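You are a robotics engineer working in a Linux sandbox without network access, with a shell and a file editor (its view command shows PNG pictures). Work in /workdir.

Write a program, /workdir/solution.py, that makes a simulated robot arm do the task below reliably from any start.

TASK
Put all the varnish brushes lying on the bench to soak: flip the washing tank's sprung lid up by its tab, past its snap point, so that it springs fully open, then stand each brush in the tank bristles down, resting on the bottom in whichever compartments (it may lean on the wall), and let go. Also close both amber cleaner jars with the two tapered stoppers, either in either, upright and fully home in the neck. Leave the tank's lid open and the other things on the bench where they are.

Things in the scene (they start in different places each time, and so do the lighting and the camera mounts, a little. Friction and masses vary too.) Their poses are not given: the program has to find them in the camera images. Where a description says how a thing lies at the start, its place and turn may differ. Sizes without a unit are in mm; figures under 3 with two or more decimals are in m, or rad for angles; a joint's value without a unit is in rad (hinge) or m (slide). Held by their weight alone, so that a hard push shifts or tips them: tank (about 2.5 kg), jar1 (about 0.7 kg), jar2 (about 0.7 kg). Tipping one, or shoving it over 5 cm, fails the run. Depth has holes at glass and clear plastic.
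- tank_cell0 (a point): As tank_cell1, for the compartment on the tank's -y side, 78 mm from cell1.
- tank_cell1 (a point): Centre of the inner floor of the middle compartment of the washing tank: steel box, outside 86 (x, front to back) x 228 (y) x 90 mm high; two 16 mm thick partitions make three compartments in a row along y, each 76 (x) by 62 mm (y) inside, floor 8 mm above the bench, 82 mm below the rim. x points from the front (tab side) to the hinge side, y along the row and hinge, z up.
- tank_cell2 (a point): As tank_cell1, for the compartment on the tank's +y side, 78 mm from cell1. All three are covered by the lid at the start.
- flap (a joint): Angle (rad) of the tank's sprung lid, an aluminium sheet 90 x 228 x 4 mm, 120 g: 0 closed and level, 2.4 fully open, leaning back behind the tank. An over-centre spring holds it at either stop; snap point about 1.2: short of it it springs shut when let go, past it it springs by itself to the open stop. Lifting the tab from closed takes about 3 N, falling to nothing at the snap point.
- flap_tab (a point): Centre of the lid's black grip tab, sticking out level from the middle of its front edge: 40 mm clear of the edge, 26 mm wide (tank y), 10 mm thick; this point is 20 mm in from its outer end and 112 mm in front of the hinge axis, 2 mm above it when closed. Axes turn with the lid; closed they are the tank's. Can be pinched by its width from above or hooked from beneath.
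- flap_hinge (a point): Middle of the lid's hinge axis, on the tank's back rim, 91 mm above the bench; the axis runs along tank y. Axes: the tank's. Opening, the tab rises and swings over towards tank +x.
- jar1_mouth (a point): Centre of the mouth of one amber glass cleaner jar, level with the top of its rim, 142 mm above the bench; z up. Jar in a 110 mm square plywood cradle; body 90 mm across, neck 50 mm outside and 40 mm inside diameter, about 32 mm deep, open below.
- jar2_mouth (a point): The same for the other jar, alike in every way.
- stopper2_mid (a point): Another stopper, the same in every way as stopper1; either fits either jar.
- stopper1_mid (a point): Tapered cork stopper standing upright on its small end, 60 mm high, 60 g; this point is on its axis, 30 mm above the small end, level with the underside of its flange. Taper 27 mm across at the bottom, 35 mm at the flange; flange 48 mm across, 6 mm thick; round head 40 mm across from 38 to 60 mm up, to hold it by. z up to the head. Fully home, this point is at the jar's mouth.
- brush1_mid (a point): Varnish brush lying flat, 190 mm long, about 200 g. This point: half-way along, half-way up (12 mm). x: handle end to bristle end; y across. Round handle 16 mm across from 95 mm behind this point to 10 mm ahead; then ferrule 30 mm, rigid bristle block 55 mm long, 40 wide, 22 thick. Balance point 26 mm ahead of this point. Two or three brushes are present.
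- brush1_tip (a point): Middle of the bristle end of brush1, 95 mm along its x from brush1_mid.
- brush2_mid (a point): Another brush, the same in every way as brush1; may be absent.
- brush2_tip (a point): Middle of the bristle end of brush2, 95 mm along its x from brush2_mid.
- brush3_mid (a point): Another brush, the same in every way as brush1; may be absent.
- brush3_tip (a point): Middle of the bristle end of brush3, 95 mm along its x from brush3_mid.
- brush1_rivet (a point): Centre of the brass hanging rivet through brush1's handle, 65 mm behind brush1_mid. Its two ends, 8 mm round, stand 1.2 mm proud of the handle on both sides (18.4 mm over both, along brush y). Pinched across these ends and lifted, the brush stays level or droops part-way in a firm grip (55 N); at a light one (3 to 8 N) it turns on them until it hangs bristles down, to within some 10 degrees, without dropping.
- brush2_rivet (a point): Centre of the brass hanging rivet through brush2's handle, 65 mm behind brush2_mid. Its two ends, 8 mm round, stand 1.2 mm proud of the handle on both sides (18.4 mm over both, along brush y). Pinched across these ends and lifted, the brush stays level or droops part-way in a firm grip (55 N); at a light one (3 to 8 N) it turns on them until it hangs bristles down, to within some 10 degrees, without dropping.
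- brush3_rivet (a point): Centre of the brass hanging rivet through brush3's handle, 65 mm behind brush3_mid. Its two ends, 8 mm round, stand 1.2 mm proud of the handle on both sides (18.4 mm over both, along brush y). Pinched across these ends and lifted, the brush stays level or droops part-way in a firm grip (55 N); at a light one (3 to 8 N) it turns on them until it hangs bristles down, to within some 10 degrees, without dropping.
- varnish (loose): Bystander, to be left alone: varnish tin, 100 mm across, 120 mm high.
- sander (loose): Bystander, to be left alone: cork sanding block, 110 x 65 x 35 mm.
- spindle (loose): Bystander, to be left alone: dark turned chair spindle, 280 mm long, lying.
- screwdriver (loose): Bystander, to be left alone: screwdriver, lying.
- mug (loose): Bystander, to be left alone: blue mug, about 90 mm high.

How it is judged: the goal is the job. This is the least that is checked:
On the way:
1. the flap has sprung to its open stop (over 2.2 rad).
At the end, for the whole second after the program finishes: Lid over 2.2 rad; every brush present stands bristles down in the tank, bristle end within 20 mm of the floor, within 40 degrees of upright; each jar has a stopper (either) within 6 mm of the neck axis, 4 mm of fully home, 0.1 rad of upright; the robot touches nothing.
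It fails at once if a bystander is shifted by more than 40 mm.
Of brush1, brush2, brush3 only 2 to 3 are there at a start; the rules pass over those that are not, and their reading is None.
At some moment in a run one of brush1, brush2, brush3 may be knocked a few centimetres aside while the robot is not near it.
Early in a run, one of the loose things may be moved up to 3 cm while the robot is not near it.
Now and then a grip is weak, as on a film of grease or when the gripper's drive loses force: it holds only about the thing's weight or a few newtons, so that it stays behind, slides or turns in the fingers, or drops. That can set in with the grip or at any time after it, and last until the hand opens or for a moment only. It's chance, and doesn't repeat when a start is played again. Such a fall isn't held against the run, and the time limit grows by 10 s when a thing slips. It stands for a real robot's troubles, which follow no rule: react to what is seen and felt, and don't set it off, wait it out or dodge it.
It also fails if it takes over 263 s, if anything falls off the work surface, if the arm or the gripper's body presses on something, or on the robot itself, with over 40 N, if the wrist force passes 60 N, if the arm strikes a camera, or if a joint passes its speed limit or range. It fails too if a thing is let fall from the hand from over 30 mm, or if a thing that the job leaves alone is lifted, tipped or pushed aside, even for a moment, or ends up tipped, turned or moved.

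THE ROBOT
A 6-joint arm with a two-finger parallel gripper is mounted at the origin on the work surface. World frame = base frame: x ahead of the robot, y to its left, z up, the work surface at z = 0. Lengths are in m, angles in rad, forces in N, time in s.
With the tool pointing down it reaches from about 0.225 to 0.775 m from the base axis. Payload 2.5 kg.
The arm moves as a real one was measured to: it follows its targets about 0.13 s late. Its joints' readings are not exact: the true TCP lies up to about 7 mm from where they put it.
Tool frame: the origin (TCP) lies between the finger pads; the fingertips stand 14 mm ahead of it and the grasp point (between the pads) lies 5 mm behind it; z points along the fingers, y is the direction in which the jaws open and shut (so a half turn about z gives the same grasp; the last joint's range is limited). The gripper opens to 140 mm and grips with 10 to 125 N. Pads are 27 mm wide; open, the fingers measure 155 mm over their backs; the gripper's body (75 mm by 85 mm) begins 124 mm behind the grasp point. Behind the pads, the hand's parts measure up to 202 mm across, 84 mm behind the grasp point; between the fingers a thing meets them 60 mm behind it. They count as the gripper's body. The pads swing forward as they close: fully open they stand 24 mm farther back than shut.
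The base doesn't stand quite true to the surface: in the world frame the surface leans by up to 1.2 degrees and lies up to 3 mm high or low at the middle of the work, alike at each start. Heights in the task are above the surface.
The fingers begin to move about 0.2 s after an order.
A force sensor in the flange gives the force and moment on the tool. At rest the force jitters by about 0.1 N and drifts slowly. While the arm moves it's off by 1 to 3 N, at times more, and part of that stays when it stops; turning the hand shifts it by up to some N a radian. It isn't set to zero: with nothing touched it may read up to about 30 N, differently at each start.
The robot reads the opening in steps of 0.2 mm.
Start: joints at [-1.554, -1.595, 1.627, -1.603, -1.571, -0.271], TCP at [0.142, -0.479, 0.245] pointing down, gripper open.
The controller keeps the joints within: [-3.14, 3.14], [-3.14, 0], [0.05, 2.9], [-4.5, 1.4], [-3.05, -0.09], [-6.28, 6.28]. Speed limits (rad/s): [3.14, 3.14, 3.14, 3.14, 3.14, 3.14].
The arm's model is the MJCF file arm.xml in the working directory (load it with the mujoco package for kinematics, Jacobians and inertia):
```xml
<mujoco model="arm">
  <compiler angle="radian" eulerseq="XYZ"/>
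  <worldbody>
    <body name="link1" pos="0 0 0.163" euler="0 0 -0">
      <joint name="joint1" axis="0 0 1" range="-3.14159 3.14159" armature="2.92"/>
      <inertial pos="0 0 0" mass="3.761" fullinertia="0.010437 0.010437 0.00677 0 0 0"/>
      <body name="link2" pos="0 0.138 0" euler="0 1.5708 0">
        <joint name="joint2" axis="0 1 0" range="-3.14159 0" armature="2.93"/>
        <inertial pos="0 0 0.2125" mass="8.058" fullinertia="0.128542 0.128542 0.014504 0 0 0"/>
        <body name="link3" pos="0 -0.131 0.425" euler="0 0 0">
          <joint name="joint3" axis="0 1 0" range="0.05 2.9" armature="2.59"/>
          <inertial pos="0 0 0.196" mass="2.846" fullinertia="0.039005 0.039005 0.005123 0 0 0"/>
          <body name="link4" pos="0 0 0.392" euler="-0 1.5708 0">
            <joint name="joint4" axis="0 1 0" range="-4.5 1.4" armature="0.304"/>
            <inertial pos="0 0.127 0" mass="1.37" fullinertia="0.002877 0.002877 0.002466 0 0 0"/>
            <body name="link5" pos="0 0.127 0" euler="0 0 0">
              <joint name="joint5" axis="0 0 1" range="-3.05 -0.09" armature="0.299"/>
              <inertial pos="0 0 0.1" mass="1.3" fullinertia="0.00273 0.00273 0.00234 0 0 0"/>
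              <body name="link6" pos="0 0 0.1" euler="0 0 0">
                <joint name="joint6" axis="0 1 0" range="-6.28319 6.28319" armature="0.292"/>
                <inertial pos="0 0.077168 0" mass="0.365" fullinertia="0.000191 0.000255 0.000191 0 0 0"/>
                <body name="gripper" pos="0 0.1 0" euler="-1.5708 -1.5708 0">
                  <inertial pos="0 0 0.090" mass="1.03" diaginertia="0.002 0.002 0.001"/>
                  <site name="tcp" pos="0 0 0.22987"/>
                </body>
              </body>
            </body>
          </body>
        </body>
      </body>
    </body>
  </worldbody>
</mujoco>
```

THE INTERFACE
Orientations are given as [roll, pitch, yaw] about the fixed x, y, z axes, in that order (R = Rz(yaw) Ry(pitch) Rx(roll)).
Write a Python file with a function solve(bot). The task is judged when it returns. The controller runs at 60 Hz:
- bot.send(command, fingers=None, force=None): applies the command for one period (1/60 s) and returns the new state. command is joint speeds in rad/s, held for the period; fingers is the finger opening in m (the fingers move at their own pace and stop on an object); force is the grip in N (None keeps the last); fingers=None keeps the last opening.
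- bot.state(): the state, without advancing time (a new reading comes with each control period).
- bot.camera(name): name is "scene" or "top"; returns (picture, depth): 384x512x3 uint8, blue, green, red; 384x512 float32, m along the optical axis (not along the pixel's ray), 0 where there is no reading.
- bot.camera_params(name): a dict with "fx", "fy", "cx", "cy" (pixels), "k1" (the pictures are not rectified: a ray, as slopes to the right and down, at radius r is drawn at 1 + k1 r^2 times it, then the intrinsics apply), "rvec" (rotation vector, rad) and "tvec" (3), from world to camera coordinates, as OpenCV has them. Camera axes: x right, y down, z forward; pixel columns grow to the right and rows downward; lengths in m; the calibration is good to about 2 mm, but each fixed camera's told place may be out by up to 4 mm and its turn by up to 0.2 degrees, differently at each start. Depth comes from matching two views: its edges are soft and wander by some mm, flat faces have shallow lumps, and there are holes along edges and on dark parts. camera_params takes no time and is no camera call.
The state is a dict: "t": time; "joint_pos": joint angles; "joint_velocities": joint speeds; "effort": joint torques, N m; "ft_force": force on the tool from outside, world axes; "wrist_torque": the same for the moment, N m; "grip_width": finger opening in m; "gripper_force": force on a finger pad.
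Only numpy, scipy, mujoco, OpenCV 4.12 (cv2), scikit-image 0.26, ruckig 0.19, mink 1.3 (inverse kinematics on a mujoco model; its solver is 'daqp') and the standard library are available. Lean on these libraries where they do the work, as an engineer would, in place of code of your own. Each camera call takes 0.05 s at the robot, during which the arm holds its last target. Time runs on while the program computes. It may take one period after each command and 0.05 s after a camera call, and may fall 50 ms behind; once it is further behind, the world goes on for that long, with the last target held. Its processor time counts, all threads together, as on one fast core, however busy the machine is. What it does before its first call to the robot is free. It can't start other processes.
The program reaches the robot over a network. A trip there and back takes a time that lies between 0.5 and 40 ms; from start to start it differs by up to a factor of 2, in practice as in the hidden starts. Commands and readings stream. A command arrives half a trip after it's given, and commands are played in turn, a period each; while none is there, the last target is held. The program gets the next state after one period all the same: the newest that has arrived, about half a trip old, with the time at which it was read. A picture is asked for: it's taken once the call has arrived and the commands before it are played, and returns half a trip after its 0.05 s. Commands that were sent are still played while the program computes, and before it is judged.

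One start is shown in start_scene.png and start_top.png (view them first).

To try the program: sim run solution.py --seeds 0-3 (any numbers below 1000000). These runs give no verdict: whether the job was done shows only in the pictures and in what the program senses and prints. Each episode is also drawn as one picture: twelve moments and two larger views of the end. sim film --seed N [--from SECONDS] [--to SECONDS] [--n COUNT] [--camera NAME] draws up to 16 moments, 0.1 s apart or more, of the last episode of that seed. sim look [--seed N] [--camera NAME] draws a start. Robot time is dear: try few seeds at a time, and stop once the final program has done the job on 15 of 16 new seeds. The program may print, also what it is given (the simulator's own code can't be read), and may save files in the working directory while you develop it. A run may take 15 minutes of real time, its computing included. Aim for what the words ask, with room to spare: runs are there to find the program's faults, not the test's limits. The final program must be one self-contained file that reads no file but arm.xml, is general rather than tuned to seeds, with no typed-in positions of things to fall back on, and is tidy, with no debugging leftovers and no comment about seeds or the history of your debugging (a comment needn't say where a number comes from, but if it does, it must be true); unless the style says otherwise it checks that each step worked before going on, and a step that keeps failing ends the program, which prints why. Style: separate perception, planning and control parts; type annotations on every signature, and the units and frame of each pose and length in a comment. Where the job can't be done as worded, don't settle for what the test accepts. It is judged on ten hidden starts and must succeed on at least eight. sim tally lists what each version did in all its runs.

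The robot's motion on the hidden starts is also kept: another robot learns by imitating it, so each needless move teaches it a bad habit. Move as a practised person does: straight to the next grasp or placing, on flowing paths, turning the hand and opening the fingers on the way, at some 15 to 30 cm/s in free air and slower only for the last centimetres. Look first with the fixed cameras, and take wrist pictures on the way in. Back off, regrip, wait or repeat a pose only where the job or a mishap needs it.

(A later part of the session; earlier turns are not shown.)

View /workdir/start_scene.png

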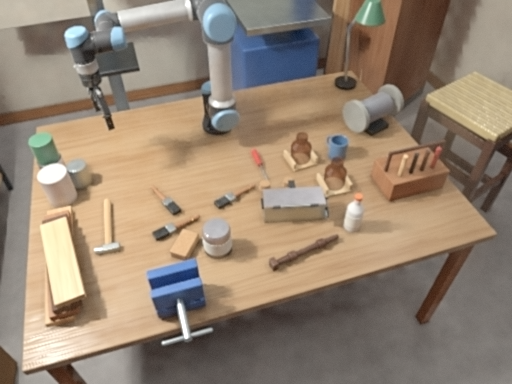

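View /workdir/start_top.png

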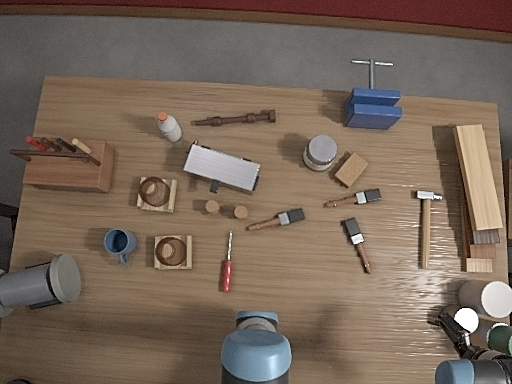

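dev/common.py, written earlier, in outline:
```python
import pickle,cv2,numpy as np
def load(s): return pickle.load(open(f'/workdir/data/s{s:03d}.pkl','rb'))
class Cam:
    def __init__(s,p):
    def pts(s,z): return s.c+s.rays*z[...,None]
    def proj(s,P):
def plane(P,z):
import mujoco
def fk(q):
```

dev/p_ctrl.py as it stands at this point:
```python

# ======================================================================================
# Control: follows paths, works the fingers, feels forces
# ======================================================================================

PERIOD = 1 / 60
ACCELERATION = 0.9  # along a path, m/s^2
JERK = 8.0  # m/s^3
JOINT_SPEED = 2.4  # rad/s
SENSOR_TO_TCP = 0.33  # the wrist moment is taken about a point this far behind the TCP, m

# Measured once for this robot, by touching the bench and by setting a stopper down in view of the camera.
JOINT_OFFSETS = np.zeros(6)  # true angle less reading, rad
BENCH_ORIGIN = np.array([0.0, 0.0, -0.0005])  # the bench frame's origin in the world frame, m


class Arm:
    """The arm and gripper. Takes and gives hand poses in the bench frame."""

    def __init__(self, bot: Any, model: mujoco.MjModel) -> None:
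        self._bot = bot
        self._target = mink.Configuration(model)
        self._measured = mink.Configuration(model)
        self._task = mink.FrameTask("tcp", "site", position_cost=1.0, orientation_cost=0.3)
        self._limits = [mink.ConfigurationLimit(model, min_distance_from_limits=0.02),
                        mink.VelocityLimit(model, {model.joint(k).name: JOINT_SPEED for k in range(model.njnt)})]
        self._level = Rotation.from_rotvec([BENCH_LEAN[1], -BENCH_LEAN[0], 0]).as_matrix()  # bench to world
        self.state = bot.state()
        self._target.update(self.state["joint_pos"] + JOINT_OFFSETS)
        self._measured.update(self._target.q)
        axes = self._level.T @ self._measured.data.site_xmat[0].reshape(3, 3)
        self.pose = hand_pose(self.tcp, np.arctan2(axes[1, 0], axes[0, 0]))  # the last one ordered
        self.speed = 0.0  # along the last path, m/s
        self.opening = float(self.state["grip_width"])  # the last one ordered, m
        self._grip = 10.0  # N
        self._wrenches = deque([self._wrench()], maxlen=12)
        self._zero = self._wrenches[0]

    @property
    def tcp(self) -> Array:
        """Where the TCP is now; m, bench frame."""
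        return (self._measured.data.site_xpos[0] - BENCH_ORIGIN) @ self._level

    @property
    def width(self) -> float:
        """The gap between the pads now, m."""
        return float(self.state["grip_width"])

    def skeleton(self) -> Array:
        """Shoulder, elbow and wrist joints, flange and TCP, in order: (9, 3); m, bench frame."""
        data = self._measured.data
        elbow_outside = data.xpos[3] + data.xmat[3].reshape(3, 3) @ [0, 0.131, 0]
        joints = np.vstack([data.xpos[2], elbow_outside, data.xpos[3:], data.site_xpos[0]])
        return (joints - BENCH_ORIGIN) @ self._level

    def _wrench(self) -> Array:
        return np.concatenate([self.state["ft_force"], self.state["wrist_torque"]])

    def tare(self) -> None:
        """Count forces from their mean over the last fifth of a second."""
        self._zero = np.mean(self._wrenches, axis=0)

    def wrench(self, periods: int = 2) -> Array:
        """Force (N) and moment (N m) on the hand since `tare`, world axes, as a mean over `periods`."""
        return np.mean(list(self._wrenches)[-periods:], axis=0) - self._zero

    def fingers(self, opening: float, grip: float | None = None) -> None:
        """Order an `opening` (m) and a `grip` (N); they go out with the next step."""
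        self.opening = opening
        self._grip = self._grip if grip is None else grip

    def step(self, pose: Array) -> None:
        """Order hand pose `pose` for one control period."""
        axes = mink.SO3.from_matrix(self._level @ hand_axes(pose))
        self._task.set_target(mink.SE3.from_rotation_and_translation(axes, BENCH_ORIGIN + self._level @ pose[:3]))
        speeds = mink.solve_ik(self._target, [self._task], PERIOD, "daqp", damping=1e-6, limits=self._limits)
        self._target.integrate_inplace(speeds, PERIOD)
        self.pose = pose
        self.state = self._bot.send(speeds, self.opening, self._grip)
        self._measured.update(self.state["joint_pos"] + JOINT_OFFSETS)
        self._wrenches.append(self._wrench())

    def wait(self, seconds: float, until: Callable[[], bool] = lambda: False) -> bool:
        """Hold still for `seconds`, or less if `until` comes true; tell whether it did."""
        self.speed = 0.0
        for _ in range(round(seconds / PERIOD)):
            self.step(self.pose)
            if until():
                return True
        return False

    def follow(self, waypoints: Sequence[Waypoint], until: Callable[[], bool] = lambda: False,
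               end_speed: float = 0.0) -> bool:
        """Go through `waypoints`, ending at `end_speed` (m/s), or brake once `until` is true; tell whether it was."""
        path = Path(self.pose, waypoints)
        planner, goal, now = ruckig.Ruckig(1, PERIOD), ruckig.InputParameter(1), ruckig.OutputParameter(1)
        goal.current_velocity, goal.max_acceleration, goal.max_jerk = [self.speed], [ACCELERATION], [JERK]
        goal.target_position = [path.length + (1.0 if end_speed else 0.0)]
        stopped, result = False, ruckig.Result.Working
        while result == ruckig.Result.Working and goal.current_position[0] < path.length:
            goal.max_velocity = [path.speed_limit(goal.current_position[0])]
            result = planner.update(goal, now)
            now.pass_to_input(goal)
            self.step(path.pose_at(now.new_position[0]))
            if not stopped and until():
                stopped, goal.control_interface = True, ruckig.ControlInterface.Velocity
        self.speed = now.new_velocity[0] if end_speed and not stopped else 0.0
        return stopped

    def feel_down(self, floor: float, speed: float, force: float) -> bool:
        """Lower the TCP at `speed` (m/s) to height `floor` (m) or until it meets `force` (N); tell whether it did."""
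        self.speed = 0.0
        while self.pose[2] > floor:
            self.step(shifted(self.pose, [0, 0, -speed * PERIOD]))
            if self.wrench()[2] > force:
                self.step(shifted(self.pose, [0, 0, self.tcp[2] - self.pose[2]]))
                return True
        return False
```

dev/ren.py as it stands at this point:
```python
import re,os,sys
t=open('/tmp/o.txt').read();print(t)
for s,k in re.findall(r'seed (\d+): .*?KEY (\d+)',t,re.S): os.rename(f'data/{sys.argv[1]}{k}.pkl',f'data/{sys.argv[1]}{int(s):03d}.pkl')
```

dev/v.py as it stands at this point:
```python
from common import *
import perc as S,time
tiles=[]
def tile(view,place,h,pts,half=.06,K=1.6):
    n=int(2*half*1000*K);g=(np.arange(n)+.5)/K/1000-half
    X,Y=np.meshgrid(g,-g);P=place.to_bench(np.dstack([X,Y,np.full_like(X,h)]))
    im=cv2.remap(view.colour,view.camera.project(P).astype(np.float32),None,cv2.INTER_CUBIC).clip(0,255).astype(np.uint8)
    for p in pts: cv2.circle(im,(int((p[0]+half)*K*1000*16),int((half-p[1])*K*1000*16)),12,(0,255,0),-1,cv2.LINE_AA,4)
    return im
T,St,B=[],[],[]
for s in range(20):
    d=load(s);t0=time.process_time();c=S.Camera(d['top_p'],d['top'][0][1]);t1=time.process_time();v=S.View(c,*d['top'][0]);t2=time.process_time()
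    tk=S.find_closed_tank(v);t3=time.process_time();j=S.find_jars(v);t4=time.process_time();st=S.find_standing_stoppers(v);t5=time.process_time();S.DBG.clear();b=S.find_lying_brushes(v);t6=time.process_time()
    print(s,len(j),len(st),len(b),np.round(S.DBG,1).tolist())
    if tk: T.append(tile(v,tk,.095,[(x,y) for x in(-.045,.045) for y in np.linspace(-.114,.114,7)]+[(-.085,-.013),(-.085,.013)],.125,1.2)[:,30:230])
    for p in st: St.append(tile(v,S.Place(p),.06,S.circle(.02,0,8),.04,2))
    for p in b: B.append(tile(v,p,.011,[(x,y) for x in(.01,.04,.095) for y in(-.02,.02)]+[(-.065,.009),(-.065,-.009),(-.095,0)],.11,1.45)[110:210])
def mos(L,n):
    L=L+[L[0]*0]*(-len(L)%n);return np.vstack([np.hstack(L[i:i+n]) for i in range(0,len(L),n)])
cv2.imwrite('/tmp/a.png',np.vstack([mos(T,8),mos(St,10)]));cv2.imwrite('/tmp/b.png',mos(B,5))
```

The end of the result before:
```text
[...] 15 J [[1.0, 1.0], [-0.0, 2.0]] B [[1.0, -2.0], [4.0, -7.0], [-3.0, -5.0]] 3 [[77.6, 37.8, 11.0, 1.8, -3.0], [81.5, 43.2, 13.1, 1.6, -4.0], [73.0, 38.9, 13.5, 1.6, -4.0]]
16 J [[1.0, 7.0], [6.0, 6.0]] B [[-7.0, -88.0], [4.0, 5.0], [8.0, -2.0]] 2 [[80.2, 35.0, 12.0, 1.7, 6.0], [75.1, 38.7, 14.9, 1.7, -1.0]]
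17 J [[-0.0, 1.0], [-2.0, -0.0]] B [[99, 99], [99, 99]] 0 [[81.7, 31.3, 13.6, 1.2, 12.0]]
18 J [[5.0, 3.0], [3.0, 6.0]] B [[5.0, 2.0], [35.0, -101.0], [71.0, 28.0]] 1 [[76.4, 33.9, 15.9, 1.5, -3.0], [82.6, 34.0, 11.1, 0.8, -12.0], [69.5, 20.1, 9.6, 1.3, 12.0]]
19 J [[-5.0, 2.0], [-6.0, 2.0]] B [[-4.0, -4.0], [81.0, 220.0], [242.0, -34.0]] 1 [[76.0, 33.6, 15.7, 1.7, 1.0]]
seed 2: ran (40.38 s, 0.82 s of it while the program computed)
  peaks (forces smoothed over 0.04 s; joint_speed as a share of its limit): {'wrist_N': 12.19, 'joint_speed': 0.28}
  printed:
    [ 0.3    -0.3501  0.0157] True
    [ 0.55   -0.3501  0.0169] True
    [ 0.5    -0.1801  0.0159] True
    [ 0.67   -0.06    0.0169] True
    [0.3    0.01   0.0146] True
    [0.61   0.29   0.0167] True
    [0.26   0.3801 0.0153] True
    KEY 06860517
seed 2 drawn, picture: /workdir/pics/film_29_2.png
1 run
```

```bash
cd /workdir; mv data/c002.pkl data/touch.pkl; (cat dev/p_head.py dev/p_perc.py dev/p_path.py dev/p_ctrl.py dev/cal_job.py; echo TOUCH=False) > dev/cal.py;  sim run dev/cal.py --seeds 0,2,5,7,8,12 >/tmp/o.txt; python dev/ren.py c
```

```text
seed 0: ran (38.83 s, 0.55 s of it while the program computed)
  peaks (forces smoothed over 0.04 s; joint_speed as a share of its limit): {'wrist_N': 1.84, 'joint_speed': 0.52}
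  printed:
    [ 0.48 -0.18] [0.1 1.1]
    [ 0.45 -0.01] [ 0.1 -2.6]
    [0.37 0.36] [ 3.  -1.8]
    KEY 02607865
seed 2: ran (38.83 s, 0.56 s of it while the program computed)
  peaks (forces smoothed over 0.04 s; joint_speed as a share of its limit): {'wrist_N': 4.4, 'joint_speed': 0.52}
  printed:
    [ 0.51 -0.2 ] [-1.1  0.9]
    [0.35 0.07] [-1.3 -2.6]
    [0.63 0.28] [ 0.1 -1.6]
    KEY 06860517
seed 5: ran (27.71 s, 0.5 s of it while the program computed)
  peaks (forces smoothed over 0.04 s; joint_speed as a share of its limit): {'wrist_N': 2.03, 'joint_speed': 0.52}
  printed:
    [ 0.46 -0.26] [-3.7  1.6]
    [0.35 0.11] [-0.6 -3.2]
    KEY 07262710
seed 7: ran (39.18 s, 0.37 s of it while the program computed)
  peaks (forces smoothed over 0.04 s; joint_speed as a share of its limit): {'wrist_N': 2.11, 'joint_speed': 0.52}
  printed:
    [ 0.49 -0.24] [-5.4  2.1]
    [0.41 0.01] [-6.  -3.7]
    [0.33 0.36] [-3.6 -2.6]
    KEY 02182619
seed 8: ran (26.62 s, 0.38 s of it while the program computed)
  peaks (forces smoothed over 0.04 s; joint_speed as a share of its limit): {'wrist_N': 2.46, 'joint_speed': 0.52}
  printed:
    [ 0.55 -0.25] [-2.3 -1.5]
    [0.39 0.02] [-2.1 -3.6]
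    KEY 05966039
seed 12: ran (40.23 s, 0.49 s of it while the program computed)
  peaks (forces smoothed over 0.04 s; joint_speed as a share of its limit): {'wrist_N': 13.09, 'joint_speed': 0.52}
  printed:
    [ 0.52 -0.27] [-5.   1.5]
    [0.44 0.05] [-3.9 -2.1]
    [0.65 0.3 ] [-1.7 -3.8]
    KEY 05740106
seed 0 drawn, picture: /workdir/pics/film_35_0.png
seed 2 drawn, picture: /workdir/pics/film_35_2.png
seed 5 drawn, picture: /workdir/pics/film_35_5.png
seed 7 drawn, picture: /workdir/pics/film_35_7.png
seed 8 drawn, picture: /workdir/pics/film_35_8.png
seed 12 drawn, picture: /workdir/pics/film_35_12.png
6 run
```

```bash
cd /workdir; cat > dev/fit.py <<'E'
from common import *
from scipy.optimize import least_squares
from scipy.spatial.transform import Rotation as Ro
np.set_printoptions(suppress=True,precision=2)
T=pickle.load(open('data/touch.pkl','rb'))['touch'];seeds=[0,2,5,7,8,12]
PL=[pickle.load(open(f'data/c{s:03d}.pkl','rb'))['place'] for s in seeds]
Lv=Ro.from_rotvec([.007,.0002,0]).as_matrix()
def res(x,show=False):
    dq=np.r_[x[:5],0];o=np.array([0,0,x[5]]);c=x[6:].reshape(-1,2)
    a=[(((fk(q+dq)[0]-o)@Lv)[2]-.014)*1e3 for q,_ in T]
    b=[(p[:2]-c[i]-((fk(q+dq)[0]-o)@Lv)[:2])*1e3 for i,P in enumerate(PL) for q,p in P]
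    if show: print(np.array(a),np.array(b).T,c.T*1e3,x[:6]*1e3,sep='\n')
    return np.r_[np.array(a)/.25,np.ravel(b)/.8,x[:5]/.004,(x[5]+.002)/.002,x[6:]/.002]
r=least_squares(res,np.zeros(18),x_scale=1e-3);res(r.x,True)
E
python dev/fit.py
```

```text
[ 0.18  0.2   0.01  0.03 -0.04 -0.14 -0.25]
[[ 0.26 -0.08  0.41  0.57 -0.14 -0.08 -0.99  1.19  0.57 -0.31 -0.58  0.1
   0.13 -0.71 -0.05  0.69]
 [ 0.8  -1.7   1.05  0.61 -1.04  0.57  1.09 -0.99  1.82 -2.37  0.65  0.16
  -0.36  1.37 -0.14 -1.18]]
[[ 3.7   2.18  1.25 -2.03  1.42 -0.44]
 [ 0.94  0.87  0.57  0.57 -1.26  0.33]]
[  1.67   5.53   2.81   1.66 -10.87  -2.71]
```

```bash
cd /workdir; python - <<'E'
s=open('dev/p_ctrl.py').read()
s=s.replace("JOINT_OFFSETS = np.zeros(6)","JOINT_OFFSETS = np.array([0.0017, 0.0055, 0.0028, 0.0017, -0.0109, 0.0])").replace("[0.0, 0.0, -0.0005]","[0.0, 0.0, -0.0027]")
open('dev/p_ctrl.py','w').write(s)
E
cat > dev/p_plan.py <<'E'


def hand_boxes(opening: float) -> Array:
    """The hand as boxes, rows of (half size x, half size y, from z, to z); m, tool frame, at `opening` m."""
    half = opening / 2
    return np.array([[0.014, half + 0.008, -0.021, FINGERTIP],
                     [0.014, half + 0.014, -0.046, -0.021],
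                     [0.018, half + 0.032, -0.096, -0.046],
                     [0.022, max(half + 0.032, 0.064), -0.130, -0.096],
                     [0.045, 0.050, -0.380, -0.129]])


def clearance(pose: Array, opening: float, obstacles: Array) -> float:
    """Least gap (m, 0.05 at most) between the hand at `pose` and things with tops at `obstacles` (m, bench frame)."""
    tops = obstacles[np.linalg.norm(obstacles[:, :2] - pose[:2], axis=1) < 0.13 + 0.3 * abs(np.sin(pose[4]))]
    columns = np.vstack([tops[tops[:, 2] > drop] - [0, 0, drop] for drop in np.arange(0, 0.2, 0.012)])
    x, y, z = np.abs((columns - pose[:3]) @ hand_axes(pose) - [0, 0, 1]).T
    gaps = [np.sqrt(np.maximum(x - hx, 0) ** 2 + np.maximum(y - hy, 0) ** 2
                    + np.maximum(np.abs(1 - z - (lo + hi) / 2) - (hi - lo) / 2, 0) ** 2).min(initial=0.05)
            for hx, hy, lo, hi in hand_boxes(opening)]
    return float(min(gaps))


def transit(start: Array, goal: Array, opening: float, obstacles: Array,
            load: tuple[float, float] = (0.0, 0.0), rise: float = 0.03) -> list[Waypoint]:
    """The two corners of a low arch from hand pose `start` to at least `rise` m above hand pose `goal`.

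    `load` is the radius of the thing carried and how far it hangs below the TCP, in m.
    """
    margin, headroom = 0.012, 0.033
    boxes = np.vstack([hand_boxes(opening), [load[0], load[0], 0.0, load[1]]])
    shares = np.linspace(0, 1, 21)
    needed = np.zeros(len(shares))
    for k, share in enumerate(shares):
        pose = start + share * (goal - start)
        near = obstacles[np.abs(obstacles[:, :2] - pose[:2]).max(1) < 0.13]
        x, y, _ = np.abs(Place(pose[:3], pose[3]).to_local(near)).T
        needed[k] = headroom + max(near[(x < hx + margin) & (y < hy + margin), 2].max(initial=0.0) + below
                                   for hx, hy, _, below in boxes)
    first, last = max(needed[0], start[2]), max(needed[-1], goal[2] + rise)
    options = []
    for extra in np.arange(0, 0.16, 0.02):
        options.append((first + extra, max(last, ((needed - (first + extra) * (1 - shares))[1:] / shares[1:]).max())))
    first, last = min(options, key=sum)
    return [Waypoint(shifted(start, [0, 0, first - start[2]])), Waypoint(shifted(goal, [0, 0, last - goal[2]]))]


def nearest_yaw(wanted: float, current: float, period: float = np.pi) -> float:
    """The yaw (rad) equal to `wanted`, give or take `period`, that is closest to `current` and in the wrist's range."""
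    options = wanted + period * np.arange(-8, 9)
    options = options[np.abs(options) < 4.7]
    return float(options[np.argmin(np.abs(options - current))])


def without(obstacles: Array, thing: Place, xs: tuple[float, float], half_width: float) -> Array:
    """`obstacles` less those over a rectangle (m) in the frame of `thing`."""
    x, y, _ = thing.to_local(obstacles).T
    return obstacles[(x < xs[0]) | (x > xs[1]) | (np.abs(y) > half_width)]


def lid_arc(tank: Place, yaw: float, angles: Array) -> list[Array]:
    """Hand poses, pointing down, that keep the pads on the tab as the lid takes `angles` (rad)."""
    radius, above = TAB_RADIUS + 0.003, 0.002
    return [hand_pose(tank.to_bench(HINGE + [above * np.sin(a) - radius * np.cos(a), 0,
                                             radius * np.sin(a) + above * np.cos(a) + 0.002]), yaw) for a in angles]
E
sed -i 's/^FREE_SPEED/FINGERTIP = 0.014  # ahead of the TCP, m\nFREE_SPEED/' dev/p_path.py
cat > dev/job0.py <<'E'

def cloud(v,jars):
    o=v.points[::2,::2][(v.valid&v.between(.008,.225))[::2,::2]].astype(float)
    o=o[np.hypot(o[:,0],o[:,1])>.2]
    return np.vstack([o]+[j+circle(r,h) for j in jars for h,r in JAR_PROFILE])
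def solve(bot):
    arm=Arm(bot,mujoco.MjModel.from_xml_path('arm.xml'))
    pic=bot.camera('top');cam=Camera(bot.camera_params('top'),pic[1]);v=View(cam,*pic);bot.camera('scene')
    tank=find_closed_tank(v);jars=find_jars(v);sts=find_standing_stoppers(v);brs=find_lying_brushes(v);obs=cloud(v,jars)
    def log(m): print(round(arm.state['t'],2),m,'w',round(arm.width*1e3,1),'gf',round(arm.state['gripper_force'],1),arm.tcp.round(3))
    def look(): bot.camera('top');bot.camera('scene')
    arc=lid_arc(tank,nearest_yaw(tank.yaw,arm.pose[3]),np.linspace(0,1.5,16))
    arm.fingers(.055)
    arm.follow(transit(arm.pose,arc[0],.055,obs)+[Waypoint(shifted(arc[0],[0,0,.02]),blend=.005),Waypoint(arc[0],.08)])
    arm.fingers(0,10);arm.wait(.5);log('tab')
    arm.follow([Waypoint(p,.14,.006) for p in arc[1:]]);log('lid up');arm.fingers(.05);arm.wait(.4);look()
    obs=np.vstack([obs,tank.to_bench(patch((.1,.15),(-.114,.114),.16))])
    for b,cy in zip(sorted(brs,key=lambda b:-b.pos[1]),(1,0,-1)):
        g=hand_pose([*b.to_bench([RIVET_X,0,0])[:2],.0165],nearest_yaw(b.yaw,arm.pose[3]))
        log(('clear',clearance(g,.04,without(obs,b,(-.11,.11),.022))))
        arm.fingers(.04)
        arm.follow(transit(arm.pose,g,.04,obs)+[Waypoint(shifted(g,[0,0,.03]),blend=.005),Waypoint(g,.07)])
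        arm.fingers(0,6);look();arm.wait(.35);log('pinch')
        c=hand_pose(tank.to_bench([0,cy*CELL_PITCH,RIM_HEIGHT+.165+.02]),nearest_yaw(tank.yaw,arm.pose[3]))
        arm.follow([Waypoint(shifted(g,[0,0,.18]),.18,.005)]+transit(shifted(g,[0,0,.2]),c,.02,obs,(.035,.165),.015)+[Waypoint(c)])
        log(('hover',b.yaw-g[3],c[3]-tank.yaw));look();arm.wait(.2);arm.tare()
        arm.follow([Waypoint(shifted(c,[0,0,-.09]),.1)],lambda:arm.wrench()[2]>4);arm.wait(.15);arm.tare()
        log(arm.feel_down(.16,.02,2.));arm.fingers(.04);arm.wait(.35);look()
        obs=np.vstack([obs,tank.to_bench(patch((-.06,.06),(cy*.078-.01,cy*.078+.01),.2))])
    for j,s in zip(jars,sts):
        yaw=max(np.linspace(-1.5,1.5,11)+arm.pose[3],key=lambda y:min(.02,clearance(hand_pose([*s[:2],.054],y),.066,without(obs,Place(s),(-.032,.032),.032)))-.002*abs(y-arm.pose[3]))
        g=hand_pose([*s[:2],.054],yaw);arm.fingers(.066)
        arm.follow(transit(arm.pose,g,.066,obs)+[Waypoint(shifted(g,[0,0,.025]),blend=.005),Waypoint(g,.08)])
        arm.fingers(0,12);look();arm.wait(.35);log('stopper')
        c=hand_pose([*j[:2],JAR_MOUTH+.054+.012],yaw)
        arm.follow(transit(arm.pose,c,.04,obs,(.025,.054),.02)+[Waypoint(c)]);look();arm.wait(.2);arm.tare()
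        log(arm.feel_down(.16,.025,3.));arm.fingers(.066);arm.wait(.35)
        obs=np.vstack([obs,j+circle(.02,.172)])
    arm.follow([Waypoint(shifted(arm.pose,[0,0,.08]))]);arm.wait(.2);look()
E
cat > dev/rec.py <<'E'

import pickle,traceback
_solve=solve
class _Rec:
    def __init__(s,b): s.b=b;s.log=[];s.pics=[]
    def send(s,c,f=None,F=None):
        r=s.b.send(c,f,F);s.log.append((r,f));return r
    def state(s): return s.b.state()
    def camera_params(s,n): return s.b.camera_params(n)
    def camera(s,n):
        r=s.b.camera(n);s.pics.append((n,s.b.state(),r));return r
def solve(bot):
    r=_Rec(bot);k='%08d'%(abs(bot.camera_params('top')['tvec'][0])*1e8);P={n:bot.camera_params(n) for n in('top','scene')}
    print('KEY',k)
    try: _solve(r)
    finally: pickle.dump(dict(log=r.log,pics=r.pics,P=P),open(f'/workdir/data/r{k}.pkl','wb'))
E
cat > dev/ren.py <<'E'
import re,os,sys
t=open('/tmp/o.txt').read();print(re.sub(r' *KEY \d+\n','',t))
for s,k in re.findall(r'seed (\d+): .*?KEY (\d+)',t,re.S):
    f=f'data/{sys.argv[1]}{k}.pkl'
    if os.path.exists(f): os.rename(f,f'data/{sys.argv[1]}{int(s):03d}.pkl')
E
cat dev/p_head.py dev/p_perc.py dev/p_path.py dev/p_plan.py dev/p_ctrl.py dev/job0.py > dev/perc.py; cat dev/perc.py dev/rec.py > dev/try.py; sim run dev/try.py --seeds 0,2 >/tmp/o.txt; python dev/ren.py r
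```

```text
seed 0: ran (44.28 s, 0.11 s of it while the program computed)
  peaks (forces smoothed over 0.04 s; joint_speed as a share of its limit): {'wrist_N': 9.63, 'joint_speed': 0.46}
  printed:
    4.22 tab w 25.2 gf 14.1 [0.573 0.118 0.095]
    5.72 lid up w 25.4 gf 14.9 [0.675 0.093 0.207]
    6.12 ('clear', 0.029318434158352266) w 49.9 gf 0.0 [0.679 0.092 0.208]
    9.02 pinch w 17.5 gf 12.0 [ 0.655 -0.087  0.017]
    12.62 ('hover', np.float64(3.141592653589793), np.float64(0.0)) w 17.5 gf 11.9 [0.658 0.177 0.279]
    14.94 True w 17.5 gf 12.5 [0.658 0.177 0.173]
    15.29 ('clear', 0.05) w 40.0 gf 0.0 [0.658 0.177 0.173]
    19.86 pinch w 17.5 gf 12.0 [ 0.375 -0.379  0.017]
    23.76 ('hover', np.float64(0.0), np.float64(0.0)) w 17.5 gf 11.9 [0.639 0.101 0.279]
    26.06 True w 17.5 gf 12.6 [0.639 0.102 0.173]
    29.32 stopper w 38.2 gf 11.7 [0.529 0.082 0.054]
    33.67 True w 38.2 gf 12.6 [0.524 0.397 0.165]
    37.38 stopper w 38.2 gf 11.8 [ 0.44  -0.029  0.054]
    41.48 True w 38.2 gf 12.5 [0.384 0.209 0.165]
seed 2: ran (42.97 s, 0.05 s of it while the program computed)
  peaks (forces smoothed over 0.04 s; joint_speed as a share of its limit): {'wrist_N': 33.53, 'joint_speed': 0.41}
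  printed:
    3.81 tab w 25.4 gf 13.5 [0.462 0.047 0.095]
    5.31 lid up w 25.4 gf 13.8 [0.564 0.025 0.207]
    5.71 ('clear', 0.05) w 49.9 gf 0.0 [0.569 0.025 0.208]
    8.65 pinch w 17.5 gf 12.0 [ 0.53  -0.303  0.017]
    12.03 ('hover', np.float64(3.141592653589793), np.float64(0.0)) w 17.5 gf 11.8 [0.544 0.109 0.279]
    13.29 True w 17.5 gf 17.5 [0.547 0.109 0.23 ]
    13.64 ('clear', 0.02423661032560867) w 40.0 gf 0.0 [0.544 0.11  0.23 ]
    17.48 pinch w 17.5 gf 12.0 [ 0.58  -0.396  0.017]
    21.08 ('hover', np.float64(0.0), np.float64(0.0)) w 17.5 gf 11.8 [0.528 0.033 0.279]
    23.44 True w 17.5 gf 12.6 [0.529 0.033 0.172]
    26.83 stopper w 38.2 gf 11.7 [0.458 0.176 0.054]
    30.9 True w 38.2 gf 12.5 [0.558 0.414 0.166]
    35.54 stopper w 38.2 gf 11.7 [ 0.411 -0.125  0.054]
    40.23 True w 38.2 gf 12.8 [0.381 0.315 0.165]
seed 0 drawn, picture: /workdir/pics/film_37_0.png
seed 2 drawn, picture: /workdir/pics/film_37_2.png
2 run
```

View /workdir/pics/film_37_2.png

```bash
cd /workdir; cat > dev/pl.py <<'E'
from common import *
import sys
e=pickle.load(open(f'data/r{int(sys.argv[1]):03d}.pkl','rb'));L=e['log']
if len(sys.argv)>2: L=[l for l in L if float(sys.argv[2])<=l[0]['t']<=float(sys.argv[3])]
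t=np.array([l[0]['t'] for l in L]);g=lambda k:np.array([l[0][k] for l in L])
FK=[fk(q) for q in g('joint_pos')];P=np.array([f[0] for f in FK])
F=g('ft_force');T=g('wrist_torque');sp=np.r_[0,np.linalg.norm(np.diff(P,axis=0),axis=1)/np.maximum(np.diff(t),1e-3)]
plot(t,[('p',P),('speed',np.clip(sp,0,.4)),('F',F-F[0]),('T',T-T[0]),('w',np.minimum(g('grip_width'),.07)),('gf',g('gripper_force'))],'/tmp/a.png')
E
cat > dev/pp.py <<'E'
from common import *
import sys
ims=[]
for sd in sys.argv[1:]:
  e=pickle.load(open(f'data/r{int(sd):03d}.pkl','rb'))
  for n,s,(im,z) in e['pics'][2:]:
    p,r=fk(s['joint_pos']);c=Cam(e['P'][n]);K=2.6 if n=='scene' else .9;uv=c.proj(p-[0,0,.05]) if n=='scene' else np.array([256,230])
    M=np.array([[K,0,150-K*uv[0]],[0,K,130-K*uv[1]]]);o=cv2.warpAffine(im,M,(300,260),flags=cv2.INTER_CUBIC)
    cv2.putText(o,f"{sd} {s['t']:.1f}",(0,12),0,.5,(0,255,255));ims.append(o)
ims+=[ims[0]*0]*(-len(ims)%6)
cv2.imwrite('/tmp/b.png',np.vstack([np.hstack(ims[i:i+6]) for i in range(0,len(ims),6)]))
E
python dev/pl.py 2 0 27; python dev/pp.py 0 2
```

View /tmp/a.png

View /tmp/b.png

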